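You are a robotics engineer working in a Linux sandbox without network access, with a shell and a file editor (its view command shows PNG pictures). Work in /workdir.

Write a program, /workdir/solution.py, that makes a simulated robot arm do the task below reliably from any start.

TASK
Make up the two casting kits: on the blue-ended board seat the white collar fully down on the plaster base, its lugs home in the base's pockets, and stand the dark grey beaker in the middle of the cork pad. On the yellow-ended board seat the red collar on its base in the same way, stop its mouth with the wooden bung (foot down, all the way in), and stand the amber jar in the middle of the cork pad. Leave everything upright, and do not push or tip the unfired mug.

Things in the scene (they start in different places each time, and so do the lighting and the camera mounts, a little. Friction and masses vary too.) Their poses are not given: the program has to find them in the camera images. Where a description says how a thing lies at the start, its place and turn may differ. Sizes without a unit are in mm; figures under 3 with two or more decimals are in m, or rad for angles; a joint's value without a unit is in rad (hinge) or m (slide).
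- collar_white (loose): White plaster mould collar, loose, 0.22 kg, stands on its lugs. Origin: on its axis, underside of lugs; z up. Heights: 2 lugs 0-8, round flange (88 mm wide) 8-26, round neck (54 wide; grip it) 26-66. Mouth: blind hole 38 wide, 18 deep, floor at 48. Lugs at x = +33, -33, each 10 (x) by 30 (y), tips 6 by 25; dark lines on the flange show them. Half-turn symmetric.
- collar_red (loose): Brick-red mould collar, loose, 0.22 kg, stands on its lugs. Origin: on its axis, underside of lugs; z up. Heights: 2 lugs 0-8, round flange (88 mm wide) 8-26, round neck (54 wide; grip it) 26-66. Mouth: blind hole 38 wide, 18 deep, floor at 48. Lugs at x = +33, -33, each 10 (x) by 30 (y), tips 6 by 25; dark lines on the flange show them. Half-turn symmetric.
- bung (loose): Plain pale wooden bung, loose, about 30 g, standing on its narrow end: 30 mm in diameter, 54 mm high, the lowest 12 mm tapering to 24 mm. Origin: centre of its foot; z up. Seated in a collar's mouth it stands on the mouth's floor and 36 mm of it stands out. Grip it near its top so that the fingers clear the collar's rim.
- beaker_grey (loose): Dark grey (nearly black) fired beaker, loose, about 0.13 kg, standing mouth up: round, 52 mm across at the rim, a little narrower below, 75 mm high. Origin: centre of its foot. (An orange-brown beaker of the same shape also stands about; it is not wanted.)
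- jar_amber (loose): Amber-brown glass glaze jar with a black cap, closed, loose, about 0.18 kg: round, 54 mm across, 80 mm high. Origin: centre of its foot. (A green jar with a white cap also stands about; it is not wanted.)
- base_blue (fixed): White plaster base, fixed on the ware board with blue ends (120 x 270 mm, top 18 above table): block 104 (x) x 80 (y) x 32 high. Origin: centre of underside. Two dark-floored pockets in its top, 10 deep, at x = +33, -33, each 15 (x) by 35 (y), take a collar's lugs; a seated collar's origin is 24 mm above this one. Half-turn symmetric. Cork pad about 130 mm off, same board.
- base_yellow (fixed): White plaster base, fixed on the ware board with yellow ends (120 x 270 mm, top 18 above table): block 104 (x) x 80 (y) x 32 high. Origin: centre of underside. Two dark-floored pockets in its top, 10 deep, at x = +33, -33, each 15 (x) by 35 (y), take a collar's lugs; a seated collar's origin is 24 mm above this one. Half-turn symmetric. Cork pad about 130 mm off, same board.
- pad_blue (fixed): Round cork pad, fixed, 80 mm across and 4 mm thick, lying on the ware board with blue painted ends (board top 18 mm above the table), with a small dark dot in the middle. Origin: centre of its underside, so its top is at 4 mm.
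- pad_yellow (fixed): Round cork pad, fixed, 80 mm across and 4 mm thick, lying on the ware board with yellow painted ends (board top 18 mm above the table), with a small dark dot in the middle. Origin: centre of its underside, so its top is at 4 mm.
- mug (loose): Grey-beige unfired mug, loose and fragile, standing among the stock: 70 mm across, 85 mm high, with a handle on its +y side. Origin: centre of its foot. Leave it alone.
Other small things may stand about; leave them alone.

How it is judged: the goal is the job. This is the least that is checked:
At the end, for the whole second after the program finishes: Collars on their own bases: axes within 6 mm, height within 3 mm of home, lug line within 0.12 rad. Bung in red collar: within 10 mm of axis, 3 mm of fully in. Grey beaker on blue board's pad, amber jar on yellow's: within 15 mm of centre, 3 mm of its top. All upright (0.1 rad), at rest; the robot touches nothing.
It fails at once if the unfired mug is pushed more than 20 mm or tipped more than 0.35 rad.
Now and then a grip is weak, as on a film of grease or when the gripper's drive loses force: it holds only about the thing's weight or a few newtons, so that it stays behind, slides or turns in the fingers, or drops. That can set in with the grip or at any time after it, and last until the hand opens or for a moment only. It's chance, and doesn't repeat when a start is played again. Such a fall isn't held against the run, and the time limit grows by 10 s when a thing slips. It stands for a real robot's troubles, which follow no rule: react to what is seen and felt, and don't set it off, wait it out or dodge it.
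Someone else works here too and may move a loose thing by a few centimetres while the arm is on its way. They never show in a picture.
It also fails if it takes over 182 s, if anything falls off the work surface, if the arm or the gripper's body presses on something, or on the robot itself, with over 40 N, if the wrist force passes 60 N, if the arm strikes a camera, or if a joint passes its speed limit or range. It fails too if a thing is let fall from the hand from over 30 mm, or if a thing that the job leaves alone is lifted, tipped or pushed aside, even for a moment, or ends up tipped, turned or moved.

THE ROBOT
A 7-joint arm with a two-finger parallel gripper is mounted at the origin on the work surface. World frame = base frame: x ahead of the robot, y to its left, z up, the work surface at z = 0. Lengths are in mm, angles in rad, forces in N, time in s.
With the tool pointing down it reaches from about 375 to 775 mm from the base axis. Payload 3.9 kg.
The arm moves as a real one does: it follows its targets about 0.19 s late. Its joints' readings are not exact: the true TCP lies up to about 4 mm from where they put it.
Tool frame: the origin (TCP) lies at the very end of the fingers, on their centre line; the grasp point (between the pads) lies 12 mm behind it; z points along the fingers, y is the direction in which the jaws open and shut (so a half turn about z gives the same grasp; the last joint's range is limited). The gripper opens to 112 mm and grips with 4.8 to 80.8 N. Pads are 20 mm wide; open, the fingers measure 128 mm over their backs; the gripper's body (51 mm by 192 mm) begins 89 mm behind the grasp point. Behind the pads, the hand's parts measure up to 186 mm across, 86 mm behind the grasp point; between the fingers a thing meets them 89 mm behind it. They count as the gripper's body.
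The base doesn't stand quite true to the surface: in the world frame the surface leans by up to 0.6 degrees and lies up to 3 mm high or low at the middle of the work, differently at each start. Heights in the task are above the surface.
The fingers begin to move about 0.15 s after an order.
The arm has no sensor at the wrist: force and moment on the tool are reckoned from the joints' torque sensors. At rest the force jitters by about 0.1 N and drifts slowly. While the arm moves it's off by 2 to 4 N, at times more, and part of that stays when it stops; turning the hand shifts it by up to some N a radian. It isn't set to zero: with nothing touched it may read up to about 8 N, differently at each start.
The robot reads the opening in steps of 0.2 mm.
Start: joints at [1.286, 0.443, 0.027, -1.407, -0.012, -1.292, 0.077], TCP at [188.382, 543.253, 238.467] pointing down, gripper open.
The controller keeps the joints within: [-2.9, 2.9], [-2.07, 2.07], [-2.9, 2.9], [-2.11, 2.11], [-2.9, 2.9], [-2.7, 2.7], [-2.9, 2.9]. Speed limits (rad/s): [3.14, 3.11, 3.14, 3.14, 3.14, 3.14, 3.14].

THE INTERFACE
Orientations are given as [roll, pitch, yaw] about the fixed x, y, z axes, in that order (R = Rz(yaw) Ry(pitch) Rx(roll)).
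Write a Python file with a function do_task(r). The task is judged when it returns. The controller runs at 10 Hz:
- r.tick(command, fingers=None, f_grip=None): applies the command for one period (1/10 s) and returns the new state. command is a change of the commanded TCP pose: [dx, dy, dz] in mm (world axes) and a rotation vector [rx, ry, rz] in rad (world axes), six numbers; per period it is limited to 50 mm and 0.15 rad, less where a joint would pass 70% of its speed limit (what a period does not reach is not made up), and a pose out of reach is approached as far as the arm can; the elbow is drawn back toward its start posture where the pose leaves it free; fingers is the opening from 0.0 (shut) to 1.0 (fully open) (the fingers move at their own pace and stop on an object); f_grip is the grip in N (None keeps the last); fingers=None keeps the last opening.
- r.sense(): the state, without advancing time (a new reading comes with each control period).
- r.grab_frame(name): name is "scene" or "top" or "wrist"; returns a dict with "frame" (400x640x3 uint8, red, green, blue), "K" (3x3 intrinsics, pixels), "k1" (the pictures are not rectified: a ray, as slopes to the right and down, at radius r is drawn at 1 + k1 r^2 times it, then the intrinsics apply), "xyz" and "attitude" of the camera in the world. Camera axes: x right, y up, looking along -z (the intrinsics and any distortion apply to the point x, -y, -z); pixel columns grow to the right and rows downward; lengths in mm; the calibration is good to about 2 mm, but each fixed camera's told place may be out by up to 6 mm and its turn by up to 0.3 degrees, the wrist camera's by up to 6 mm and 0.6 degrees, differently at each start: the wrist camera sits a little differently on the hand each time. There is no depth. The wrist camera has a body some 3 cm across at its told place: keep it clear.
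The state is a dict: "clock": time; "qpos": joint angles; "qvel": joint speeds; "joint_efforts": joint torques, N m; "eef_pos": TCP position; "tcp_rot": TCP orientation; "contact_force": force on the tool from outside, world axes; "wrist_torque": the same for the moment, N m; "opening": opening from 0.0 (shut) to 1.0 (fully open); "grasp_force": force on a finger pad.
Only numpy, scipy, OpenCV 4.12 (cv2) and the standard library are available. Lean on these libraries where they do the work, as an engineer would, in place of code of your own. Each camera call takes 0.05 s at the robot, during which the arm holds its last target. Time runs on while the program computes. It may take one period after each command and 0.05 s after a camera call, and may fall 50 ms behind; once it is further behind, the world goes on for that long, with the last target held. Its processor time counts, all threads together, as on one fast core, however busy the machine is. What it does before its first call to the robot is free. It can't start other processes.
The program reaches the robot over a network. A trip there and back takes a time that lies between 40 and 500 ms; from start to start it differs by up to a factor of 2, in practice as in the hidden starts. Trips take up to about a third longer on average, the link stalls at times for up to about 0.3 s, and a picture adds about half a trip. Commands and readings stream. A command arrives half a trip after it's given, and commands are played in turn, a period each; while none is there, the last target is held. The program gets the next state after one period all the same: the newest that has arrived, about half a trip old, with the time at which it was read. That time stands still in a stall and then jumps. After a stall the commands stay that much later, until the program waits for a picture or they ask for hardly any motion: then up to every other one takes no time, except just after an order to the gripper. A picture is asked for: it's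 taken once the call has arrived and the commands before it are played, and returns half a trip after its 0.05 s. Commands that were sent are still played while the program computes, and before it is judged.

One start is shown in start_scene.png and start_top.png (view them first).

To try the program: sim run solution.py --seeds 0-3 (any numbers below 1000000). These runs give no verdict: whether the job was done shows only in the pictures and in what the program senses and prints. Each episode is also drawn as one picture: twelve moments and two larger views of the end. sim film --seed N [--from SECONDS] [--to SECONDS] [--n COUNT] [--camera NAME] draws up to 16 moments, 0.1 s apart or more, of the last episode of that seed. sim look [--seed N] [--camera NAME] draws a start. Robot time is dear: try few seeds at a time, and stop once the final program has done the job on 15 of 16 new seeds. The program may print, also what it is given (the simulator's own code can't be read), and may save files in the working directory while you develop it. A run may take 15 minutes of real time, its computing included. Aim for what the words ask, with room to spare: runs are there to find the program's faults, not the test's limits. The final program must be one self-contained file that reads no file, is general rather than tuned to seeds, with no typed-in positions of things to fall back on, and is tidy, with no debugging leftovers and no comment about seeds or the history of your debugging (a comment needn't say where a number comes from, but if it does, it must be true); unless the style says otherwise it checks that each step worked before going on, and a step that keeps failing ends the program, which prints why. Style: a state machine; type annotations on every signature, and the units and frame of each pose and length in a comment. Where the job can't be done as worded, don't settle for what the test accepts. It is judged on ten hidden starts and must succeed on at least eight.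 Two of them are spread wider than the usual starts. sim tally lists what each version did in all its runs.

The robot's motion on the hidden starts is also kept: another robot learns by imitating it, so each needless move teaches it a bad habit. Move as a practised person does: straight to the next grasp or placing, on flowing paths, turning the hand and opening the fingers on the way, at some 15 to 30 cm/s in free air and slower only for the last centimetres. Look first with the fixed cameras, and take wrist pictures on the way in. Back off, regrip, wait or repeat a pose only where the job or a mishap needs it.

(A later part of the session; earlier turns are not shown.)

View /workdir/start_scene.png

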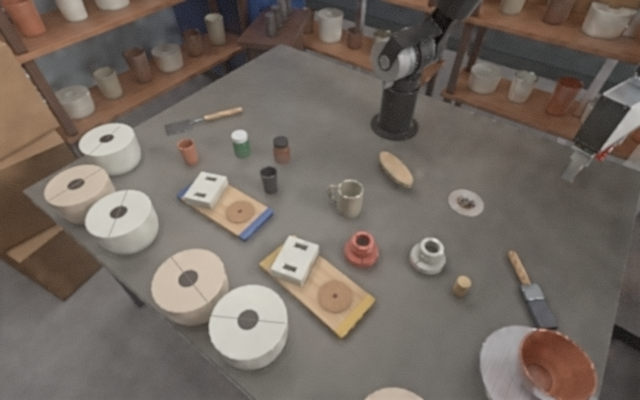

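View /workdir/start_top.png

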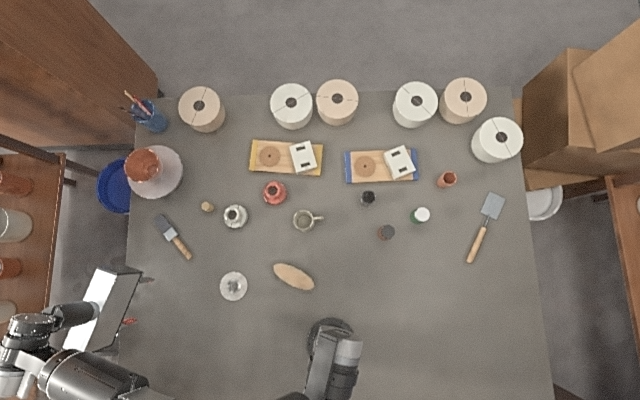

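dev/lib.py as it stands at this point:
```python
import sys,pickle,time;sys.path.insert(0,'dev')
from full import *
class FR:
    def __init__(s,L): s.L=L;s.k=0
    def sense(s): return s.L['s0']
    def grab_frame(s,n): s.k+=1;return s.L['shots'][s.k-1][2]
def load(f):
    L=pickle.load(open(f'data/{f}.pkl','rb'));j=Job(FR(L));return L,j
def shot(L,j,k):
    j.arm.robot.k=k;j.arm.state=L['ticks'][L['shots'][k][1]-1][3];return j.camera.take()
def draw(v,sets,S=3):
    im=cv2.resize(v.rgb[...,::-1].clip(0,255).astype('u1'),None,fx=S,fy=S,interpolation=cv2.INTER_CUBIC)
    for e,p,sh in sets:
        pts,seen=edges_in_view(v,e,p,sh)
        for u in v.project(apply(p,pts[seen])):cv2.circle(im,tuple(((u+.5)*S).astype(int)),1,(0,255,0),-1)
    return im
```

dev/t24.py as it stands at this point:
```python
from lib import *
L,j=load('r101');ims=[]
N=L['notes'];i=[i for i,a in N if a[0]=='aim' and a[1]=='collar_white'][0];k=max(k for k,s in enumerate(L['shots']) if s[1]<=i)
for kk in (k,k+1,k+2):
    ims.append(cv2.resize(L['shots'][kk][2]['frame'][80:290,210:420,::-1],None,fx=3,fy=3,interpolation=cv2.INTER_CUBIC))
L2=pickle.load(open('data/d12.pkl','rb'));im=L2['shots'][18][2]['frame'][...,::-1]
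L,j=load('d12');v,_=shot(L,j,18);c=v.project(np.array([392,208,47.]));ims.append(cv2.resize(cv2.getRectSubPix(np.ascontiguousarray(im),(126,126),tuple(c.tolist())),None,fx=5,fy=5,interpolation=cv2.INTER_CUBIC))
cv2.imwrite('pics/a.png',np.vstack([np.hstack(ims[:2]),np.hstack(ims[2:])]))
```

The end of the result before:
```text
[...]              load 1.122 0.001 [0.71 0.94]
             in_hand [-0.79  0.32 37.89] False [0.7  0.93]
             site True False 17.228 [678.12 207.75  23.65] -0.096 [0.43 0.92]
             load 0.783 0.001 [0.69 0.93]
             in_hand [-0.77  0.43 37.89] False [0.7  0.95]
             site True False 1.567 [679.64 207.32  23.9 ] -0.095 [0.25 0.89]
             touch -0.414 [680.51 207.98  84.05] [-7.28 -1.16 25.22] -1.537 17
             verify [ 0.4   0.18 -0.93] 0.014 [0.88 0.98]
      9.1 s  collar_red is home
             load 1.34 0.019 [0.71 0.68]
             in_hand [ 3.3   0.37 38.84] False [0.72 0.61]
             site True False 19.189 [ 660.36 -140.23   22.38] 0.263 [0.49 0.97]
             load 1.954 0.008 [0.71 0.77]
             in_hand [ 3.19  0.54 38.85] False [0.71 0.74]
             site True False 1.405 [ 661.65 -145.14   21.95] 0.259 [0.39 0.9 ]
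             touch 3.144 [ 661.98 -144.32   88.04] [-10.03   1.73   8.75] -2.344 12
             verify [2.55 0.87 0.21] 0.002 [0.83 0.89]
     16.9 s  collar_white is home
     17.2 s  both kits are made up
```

```bash
cd /workdir && cat > dev/t29.py <<'EOF'
from lib import *
import full,glob
full.DEBUG=lambda *a:None
C=[]
for f in sorted(x[5:-4] for x in glob.glob('data/k*.pkl')):
    L,j=load(f);N=L['notes'];name=None
    rd=[None]+[make_pose(t[3]['eef_pos'],t[3]['tcp_rot']) for t in L['ticks']]
    def pic(i):
        k=max(k for k,s in enumerate(L['shots']) if s[1]<=i and s[0]=='wrist');return shot(L,j,k)
    t=None;hs=[]
    for n,(i,a) in enumerate(N):
        if a[0]=='aim':name=a[1];am=(i,a);hs=[]
        if not name or not name.startswith('collar'):continue
        sh=SHAPES[name]
        if a[0]=='grasp':gi=i
        if a[0]=='in_hand':ih=a[1];ii=i;hs.append(i)
        if a[0]=='site' and a[1] and a[6][1]>.7:bs=make_pose(a[4],(0,0,a[5]))
        if a[0]=='touch':t=a;ti=i
        if a[0]=='verify' and t:
            m=max([m for m in range(ii,ti) if rd[m][2,3]>t[2][2]+1.5] or [ti])
            va,ta=pic(am[0]);p0=with_lug_line(va,make_pose(am[1][3]),sh);H=np.linalg.inv(rd[gi])@p0;H[1,3]=0
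            b=bs.copy();b[2,3]=t[2][2]-H[2,3]-24
            C.append(dict(f=f,name=name,H=H,aim=(va,ta),p0=p0,grip=rd[gi],first=pic(hs[-2]),hover=pic(ii),ver=pic(i),pre=rd[m],touch=rd[ti],b=b,proud=t[1]));t=None
pickle.dump(C,open('data/seat2.pkl','wb'))
EOF
python3 dev/t29.py; cat > dev/t30.py <<'EOF'
from lib import *
C=[c for c in pickle.load(open('data/seat2.pkl','rb')) if c['name']=='collar_white' and c['f'] in sys.argv[1:]];rows=[];S=1e-4
for c in C:
    sh=SHAPES[c['name']];row=[]
    for (v,tcp),g in ((c['aim'],c['p0']),(c['first'],c['first'][1]@c['H']),(c['hover'],c['hover'][1]@c['H']),(c['ver'],c['touch']@c['H'])):
        ft=fit_edges(v,sh.edges,g,(3,3,3,.003,.003,S),7,sh);im=draw(v,[(sh.edges,ft.pose,sh)],3);im=cv2.getRectSubPix(im,(480,440),tuple((v.project(g[:3,3]+[0,0,30])*3).tolist()));cv2.putText(im,f"{c['f']} {ft.support:.2f}",(5,20),0,.6,(0,255,255),2);row.append(im)
    rows.append(np.hstack(row))
cv2.imwrite('pics/a.png',np.vstack(rows))
EOF
python3 dev/t30.py k101 k22 k24 k27
```

View /workdir/pics/a.png

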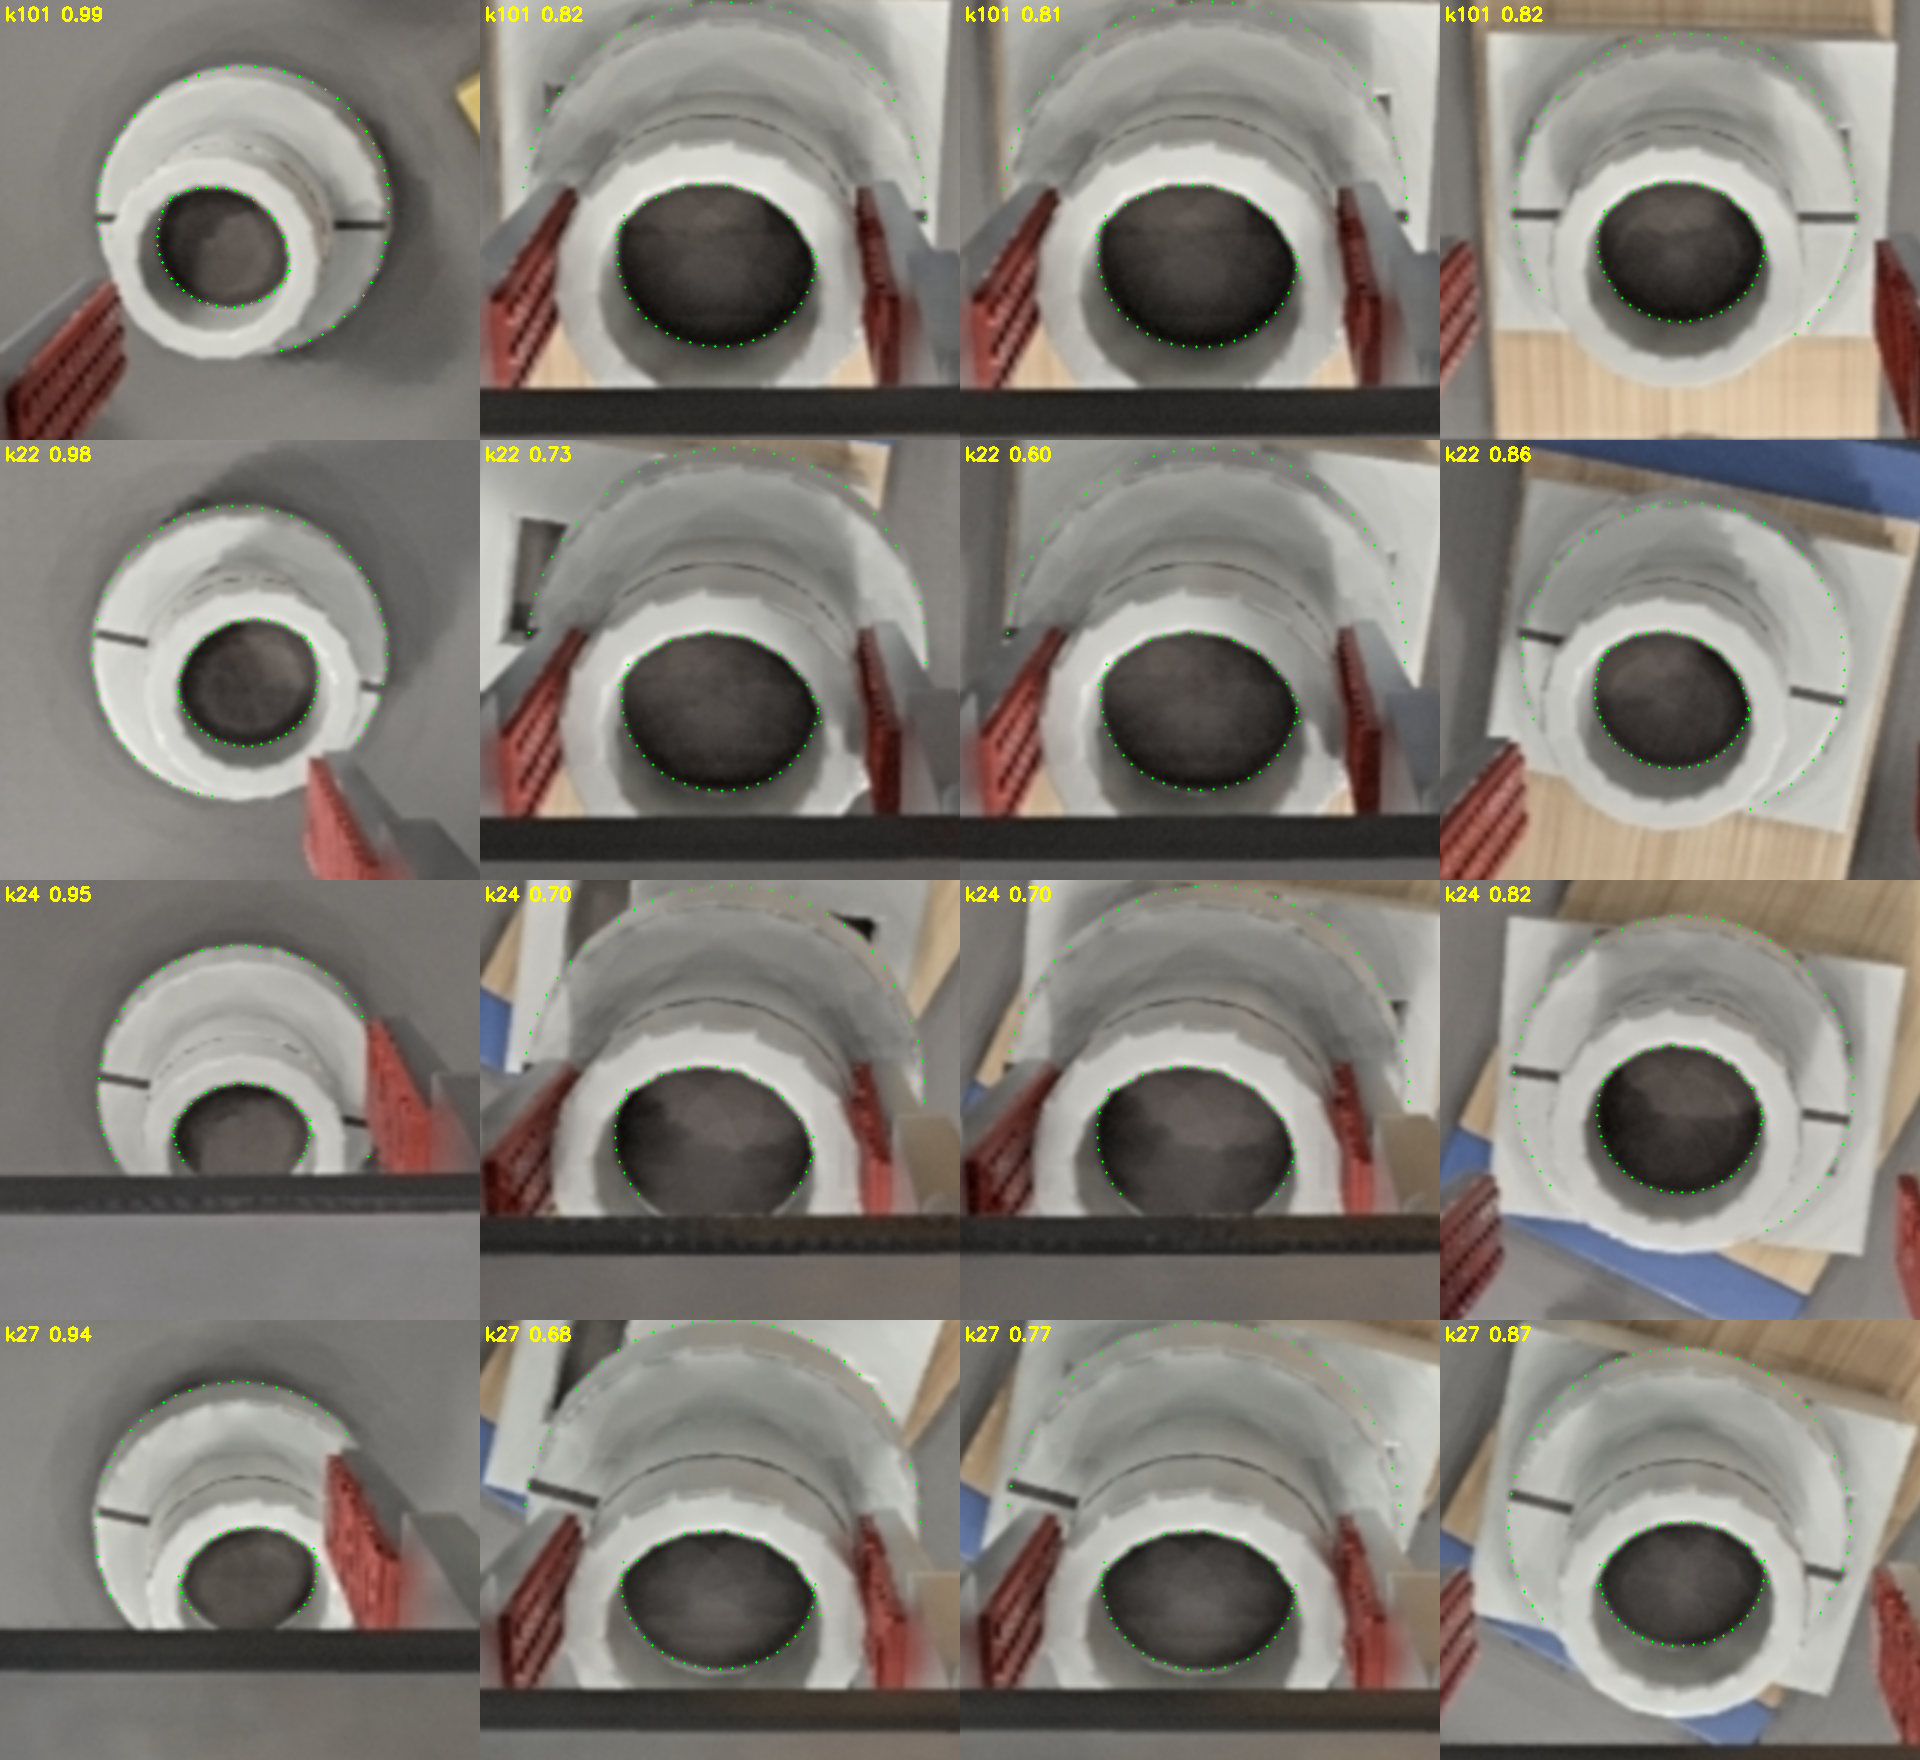

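```bash
cd /workdir && cat > dev/t31.py <<'EOF'
from lib import *
C=pickle.load(open('data/seat2.pkl','rb'));S=1e-4
for c in pickle.load(open('data/seat.pkl','rb')):
    if c['f'][0]=='r':C.append(c)
def lines():
    return joined(*(line_edges((s*31,t*1.2,26),(s*41,t*1.2,26),(0,-t,0),(2,0,0),7) for s in(-1,1) for t in(-1,1)))
def model(name,k):
    sh=SHAPES[name];w=name=='collar_white'
    top=round_edges(42.3,26,26,(3,3,3) if w else (3,0,0),48);neck=round_edges(26.3,66,66,(2,2,2) if w else (3,0,0),36);rim=round_edges(18.7,66,66,(2,0,0),36,True)
    return dict(now=sh.edges,top=joined(sh.edges,top),all=joined(sh.edges,top,neck,rim),neck=joined(sh.edges,neck,rim))[k]
if __name__=='__main__':
  rows=[]
  for c in C:
    sh=SHAPES[c['name']];v,tcp=copy.deepcopy(c['ver'])
    ft=fit_edges(v,sh.edges,c['touch']@c['H'],(3,3,3,.003,.003,S),9,sh);p=with_lug_line(v,ft.pose,sh)
    e=joined(model(c['name'],'all'),lines(),lines());ft=fit_edges(v,e,p,(3,3,3,.1,.1,.05),2,sh);cp=ft.pose
    if c['f'] in('k22','k24','k19'):rows.append(cv2.getRectSubPix(draw(v,[(e,cp,sh)],4),(600,560),tuple((v.project(cp[:3,3]+[0,0,30])*4).tolist())))
    v.hide(apply(cp,sh.hull),2);b=c['b'].copy();b[2,3]=cp[2,3]-24;bf=fit_edges(v,BASE_EDGES,b,(6,6,4,.002,.002,.08),10)
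    rel=np.linalg.inv(bf.pose)@cp;c['rel']=rel;c['bv']=bf.pose;o=apply(rel,np.array([0,0,6.]))-[0,0,30];th=wrap(yaw_of(rel),np.pi)
    print(c['f'].ljust(4),c['name'][7:10],'lug %5.2f'%wrap(yaw_of(c['H']),np.pi),'%5.1f'%c['proud'],o.round(1),'%6.3f'%th,'tilt %.3f'%tilt_of(rel),'worst %.1f'%max(abs(o[0])+15*abs(th),abs(o[1])+38*abs(th)),'%.2f %.2f'%(ft.support,bf.support))
  pickle.dump(C,open('data/seat3.pkl','wb'));cv2.imwrite('pics/a.png',np.vstack([np.hstack(rows[:3]),np.hstack(rows[3:6])]))
EOF
python3 dev/t31.py
```

View /workdir/pics/a.png

```text
k101 red lug  1.23   1.3 [-0.7 -1.3 -0.9] -0.005 tilt 0.020 worst 1.5 0.79 0.95
k101 whi lug -1.54   5.1 [ 0.7  2.4 -1.8]  0.008 tilt 0.013 worst 2.7 0.76 0.90
k17  red lug  0.84  -0.5 [ 0.4  0.1 -0.3]  0.006 tilt 0.004 worst 0.5 0.78 1.00
k17  whi lug -0.80   2.7 [ 1.2 -1.4 -0.9] -0.023 tilt 0.001 worst 2.3 0.77 0.82
k19  whi lug -0.96  -1.0 [ 0.7  1.4 -2.4] -0.018 tilt 0.016 worst 2.1 0.73 0.88
k19  red lug -1.23   2.6 [ 1.1 -3.   1.1] -0.020 tilt 0.047 worst 3.8 0.75 0.92
k22  whi lug -1.43  -5.6 [ 0.7 -2.4 -1.2] -0.003 tilt 0.063 worst 2.5 0.73 0.95
k22  red lug -0.59  -0.7 [-0.7  0.  -0.4]  0.005 tilt 0.015 worst 0.8 0.69 0.96
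k24  whi lug -1.44   3.3 [ 1.6 -3.   0.7] -0.039 tilt 0.066 worst 4.4 0.72 0.98
k24  red lug  0.13   1.7 [-0.6  0.6 -1.4]  0.008 tilt 0.010 worst 0.9 0.76 1.00
k25  red lug -1.44  -0.9 [ 0.3  1.4 -0.2] -0.009 tilt 0.015 worst 1.8 0.70 0.82
k25  whi lug -0.17  -0.4 [-0.3  0.4 -1. ] -0.002 tilt 0.007 worst 0.5 0.79 0.98
k26  red lug  1.15  -6.4 [-1.   1.8 -3.8] -0.008 tilt 0.010 worst 2.1 0.77 0.88
k26  whi lug  1.35   1.6 [ 1.4 -1.9 -0.7] -0.021 tilt 0.046 worst 2.7 0.74 0.96
k27  red lug  0.44  -0.4 [ 1.7  0.4 -1.3]  0.018 tilt 0.016 worst 1.9 0.82 0.98
k27  whi lug -1.31   3.1 [2.3 2.5 0.4] -0.026 tilt 0.067 worst 3.5 0.66 0.86
r3   whi lug -0.04   0.3 [ 0.7  0.5 -1.3] -0.010 tilt 0.021 worst 0.9 0.80 1.00
r3   red lug  0.31  -1.0 [-0.3  0.4  0.3]  0.006 tilt 0.011 worst 0.6 0.80 0.96
r4   red lug -0.66  -0.2 [ 1.2  1.3 -0. ]  0.002 tilt 0.009 worst 1.4 0.70 0.98
r4   whi lug  0.06  -2.0 [ 0.2  1.  -2.7]  0.001 tilt 0.015 worst 1.0 0.82 1.00
r5   red lug  0.96   1.1 [-0.9  0.6  0.2] -0.007 tilt 0.015 worst 1.0 0.83 1.00
r5   whi lug -1.08  -1.1 [-0.6  2.4 -3.5] -0.035 tilt 0.016 worst 3.7 0.79 0.90
r6   red lug -0.85   0.3 [-0.   1.9 -0.2] -0.007 tilt 0.010 worst 2.1 0.73 0.94
r6   whi lug  1.17   0.7 [-1.1 -1.6  0.1]  0.008 tilt 0.004 worst 1.9 0.74 0.90
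r16  red lug  1.31   0.4 [ 0.8 -2.5 -0.3]  0.027 tilt 0.018 worst 3.5 0.80 0.92
r16  whi lug -0.71   0.5 [-0.5  0.7 -0.3]  0.014 tilt 0.014 worst 1.3 0.72 0.91
r17  red lug -0.07  -0.2 [0.1 0.8 0.4]  0.006 tilt 0.006 worst 1.0 0.73 1.00
r17  whi lug -1.47   3.8 [ 0.4 -2.8 -2.4] -0.009 tilt 0.013 worst 3.1 0.83 0.93
r18  whi lug -1.55   0.1 [ 0.7  1.7 -0. ]  0.023 tilt 0.021 worst 2.5 0.79 0.95
r18  red lug  1.49  -0.2 [ 0.5 -0.2  0.3] -0.015 tilt 0.010 worst 0.8 0.81 0.94
r19  whi lug -1.03   2.5 [0.9 3.9 0. ] -0.021 tilt 0.040 worst 4.7 0.72 0.85
r19  red lug -1.23   2.5 [ 1.2 -2.  -1.8] -0.025 tilt 0.051 worst 2.9 0.71 0.94
r22  whi lug -1.45   0.6 [ 1.1  2.3 -3.6] -0.031 tilt 0.003 worst 3.5 0.74 0.89
r22  red lug -0.59  -1.7 [ 0.4 -1.2  0.1]  0.012 tilt 0.010 worst 1.7 0.79 1.00
r31  whi lug  0.23   1.3 [0.4 0.7 0.2]  0.006 tilt 0.026 worst 0.9 0.87 1.00
r31  red lug  1.17   1.0 [ 0.3 -1.   1.5]  0.016 tilt 0.014 worst 1.6 0.81 0.99
r33  red lug -0.15  -1.8 [0.3 0.8 0.5] -0.009 tilt 0.006 worst 1.1 0.75 0.97
r33  whi lug -0.16  -4.6 [ 1.2  0.7 -3.5]  0.019 tilt 0.013 worst 1.5 0.80 1.00
r101 red lug  1.26   0.8 [-1.  -2.1 -0.7]  0.014 tilt 0.021 worst 2.6 0.77 0.93
r101 whi lug -1.53   3.5 [1.7 2.4 1.7]  0.030 tilt 0.073 worst 3.5 0.74 0.97
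```

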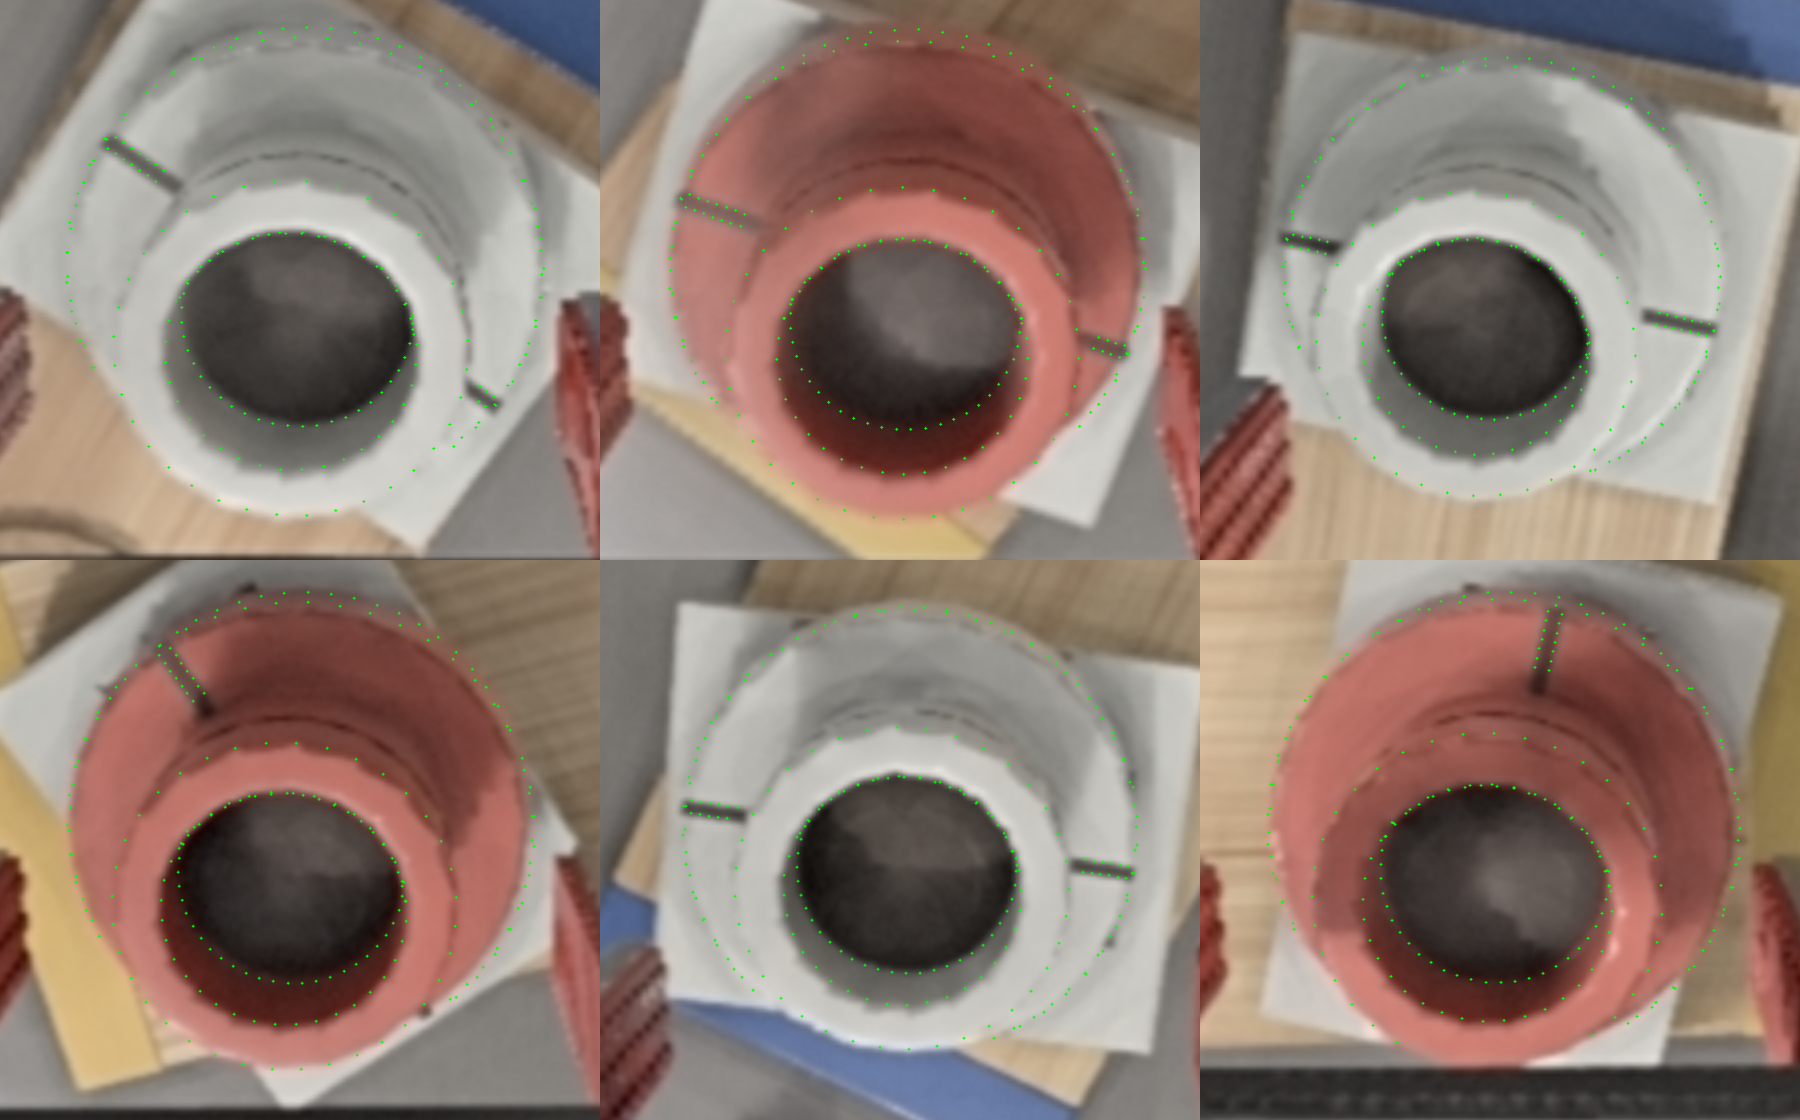

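```bash
cd /workdir && cat > dev/t32.py <<'EOF'
from lib import *
import full,glob
full.DEBUG=lambda *a:None
C=[];seen=set()
for f in sorted(x[5:-4] for x in glob.glob('data/[rkd]*.pkl')):
    if f[1:] in seen:continue
    try:L,j=load(f)
    except Exception as e:continue
    done=set();V=[View(L['shots'][k][2]) for k in(0,1)];register(*V)
    for i,a in L['notes']:
        if a[0]=='aim' and a[1].startswith('collar') and a[1] not in done and a[4][1]>.7:
            done.add(a[1]);k=max(k for k,s in enumerate(L['shots']) if s[1]<=i and s[0]=='wrist');p=with_lug_line(shot(L,j,k)[0],make_pose(a[3]),SHAPES[a[1]])
            if p is not None:C.append((f,a[1],V,j.world.things[a[1]].pose,yaw_of(p),np.linalg.norm(j.world.things[a[1]].xy-a[3][:2])))
    if len(done)==2:seen.add(f[1:])
ims=[];n=0
for f,name,V,p,y,mv in C:
    sh=SHAPES[name];out=[]
    for v in V:
        ft=fit_edges(v,sh.edges,p,(4,4,.5,1e-4,1e-4,1e-4),2,sh);a,pl=find_lug_line(v,ft.pose,sh);out+=[wrap(a-y,np.pi),pl,ft.support]
    print(f.ljust(4),name[7:10],'moved %2.0f'%mv,np.round(out,2))
    g=Grid(p[:2,3],60,.8);im=g.level(V[0],V[0].rgb,26.)[...,::-1].astype('u1').copy();cv2.circle(im,(int(75+68*np.sin(y)),int(75+68*np.cos(y))),3,(0,255,0),-1);ims.append(im)
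while len(ims)%12:ims.append(ims[0]*0)
cv2.imwrite('pics/a.png',np.vstack([np.hstack(ims[i:i+12]) for i in range(0,len(ims),12)]))
EOF
python3 dev/t32.py
```

View /workdir/pics/a.png

```text
d10  whi moved  3 [-0.02  0.04  0.98 -0.05  0.03  0.93]
d10  red moved  9 [0.04 0.02 1.   0.74 0.01 0.95]
d11  red moved  7 [ 0.    0.03  1.   -0.05  0.02  0.92]
d11  whi moved  8 [0.07 0.04 0.99 0.02 0.01 0.83]
d12  red moved  4 [-0.13  0.02  1.   -0.07  0.03  0.97]
d12  whi moved  2 [-0.01  0.06  1.    0.03  0.02  0.9 ]
d14  whi moved  3 [ 0.1   0.03  0.94 -0.01  0.06  0.89]
d15  red moved  6 [ 0.04  0.03  1.   -0.05  0.02  0.91]
d20  whi moved 31 [-0.02  0.04  0.92 -0.01  0.02  0.86]
d20  red moved  4 [ 0.01  0.03  0.93 -0.46  0.01  0.84]
d21  whi moved  6 [ 0.04  0.04  0.97 -0.02  0.05  0.88]
d21  red moved  6 [ 0.08  0.08  1.   -0.    0.04  0.86]
d23  red moved  1 [-0.05  0.04  1.   -0.12  0.02  0.91]
d23  whi moved 34 [-0.04  0.03  1.   -0.06  0.02  0.89]
d8   whi moved 19 [-0.05  0.04  0.95 -0.03  0.06  0.96]
d8   red moved  4 [0.05 0.04 1.   0.   0.02 0.94]
d9   red moved  8 [-0.86  0.02  0.99 -0.09  0.01  0.95]
d9   whi moved 27 [-0.02  0.04  0.99 -0.03  0.03  0.93]
k101 red moved  1 [-0.02  0.03  1.    0.    0.01  0.89]
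k101 whi moved  3 [ 0.06  0.03  1.   -0.    0.04  0.92]
k17  red moved  4 [-0.02  0.02  1.    0.01  0.02  0.94]
k17  whi moved  8 [-0.03  0.05  0.95 -0.08  0.04  0.85]
k19  red moved  9 [-0.02  0.02  1.   -0.05  0.01  0.86]
k22  whi moved 10 [-0.05  0.04  0.99 -0.09  0.02  0.86]
k22  red moved  5 [-0.07  0.02  1.   -0.1   0.    0.85]
k24  whi moved 33 [-0.04  0.03  1.   -0.08  0.05  0.95]
k24  red moved  8 [-0.12  0.01  1.    0.08  0.01  0.8 ]
k25  red moved  8 [-0.12  0.02  0.97 -0.03  0.06  0.98]
k25  whi moved  7 [-0.    0.05  0.98  0.01  0.01  0.96]
k26  red moved  6 [ 0.1   0.03  0.99 -0.02  0.05  0.86]
k26  whi moved  8 [-0.02  0.04  1.   -0.04  0.02  0.91]
k27  red moved  5 [ 0.02  0.02  1.   -0.    0.03  0.91]
k27  whi moved 33 [-0.07  0.04  1.   -0.12  0.03  0.96]
r0   whi moved  5 [-0.01  0.04  1.   -0.02  0.05  0.97]
r1   whi moved  4 [ 1.23  0.03  1.   -0.07  0.02  0.97]
r1   red moved  8 [ 0.04  0.01  1.   -0.61  0.01  0.87]
r16  red moved  2 [ 0.11  0.02  1.   -0.91  0.01  0.94]
r16  whi moved 22 [-0.03  0.07  1.   -0.05  0.04  0.98]
r18  whi moved 34 [0.03 0.04 1.   0.   0.02 0.94]
r18  red moved 12 [-0.08  0.02  1.   -0.04  0.01  0.8 ]
r2   red moved  5 [-0.03  0.03  0.94 -0.02  0.03  0.96]
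r3   whi moved 31 [-0.05  0.04  0.96 -0.03  0.06  0.95]
r3   red moved  4 [0.05 0.03 1.   1.05 0.   0.9 ]
r31  whi moved 21 [0.   0.07 0.97 0.01 0.04 0.96]
r31  red moved  6 [0.01 0.03 1.   0.   0.02 0.95]
r33  red moved  2 [0.02 0.02 1.   0.02 0.01 0.89]
r33  whi moved 21 [ 0.02  0.08  1.   -0.02  0.01  0.88]
r4   red moved  8 [-0.05  0.02  0.97  0.02  0.01  0.83]
r4   whi moved  9 [-0.01  0.07  0.98 -0.77  0.01  0.85]
r5   red moved  4 [0.03 0.03 1.   0.02 0.01 0.89]
r5   whi moved  5 [-0.08  0.05  1.   -0.01  0.02  0.97]
r6   red moved  6 [-0.04  0.02  0.99  0.08  0.02  0.86]
r6   whi moved  5 [ 0.    0.03  0.98 -0.01  0.01  0.9 ]
r7   red moved  2 [-0.84  0.01  1.   -0.04  0.04  0.87]
r7   whi moved  4 [-0.02  0.04  0.98 -0.06  0.02  0.89]
```

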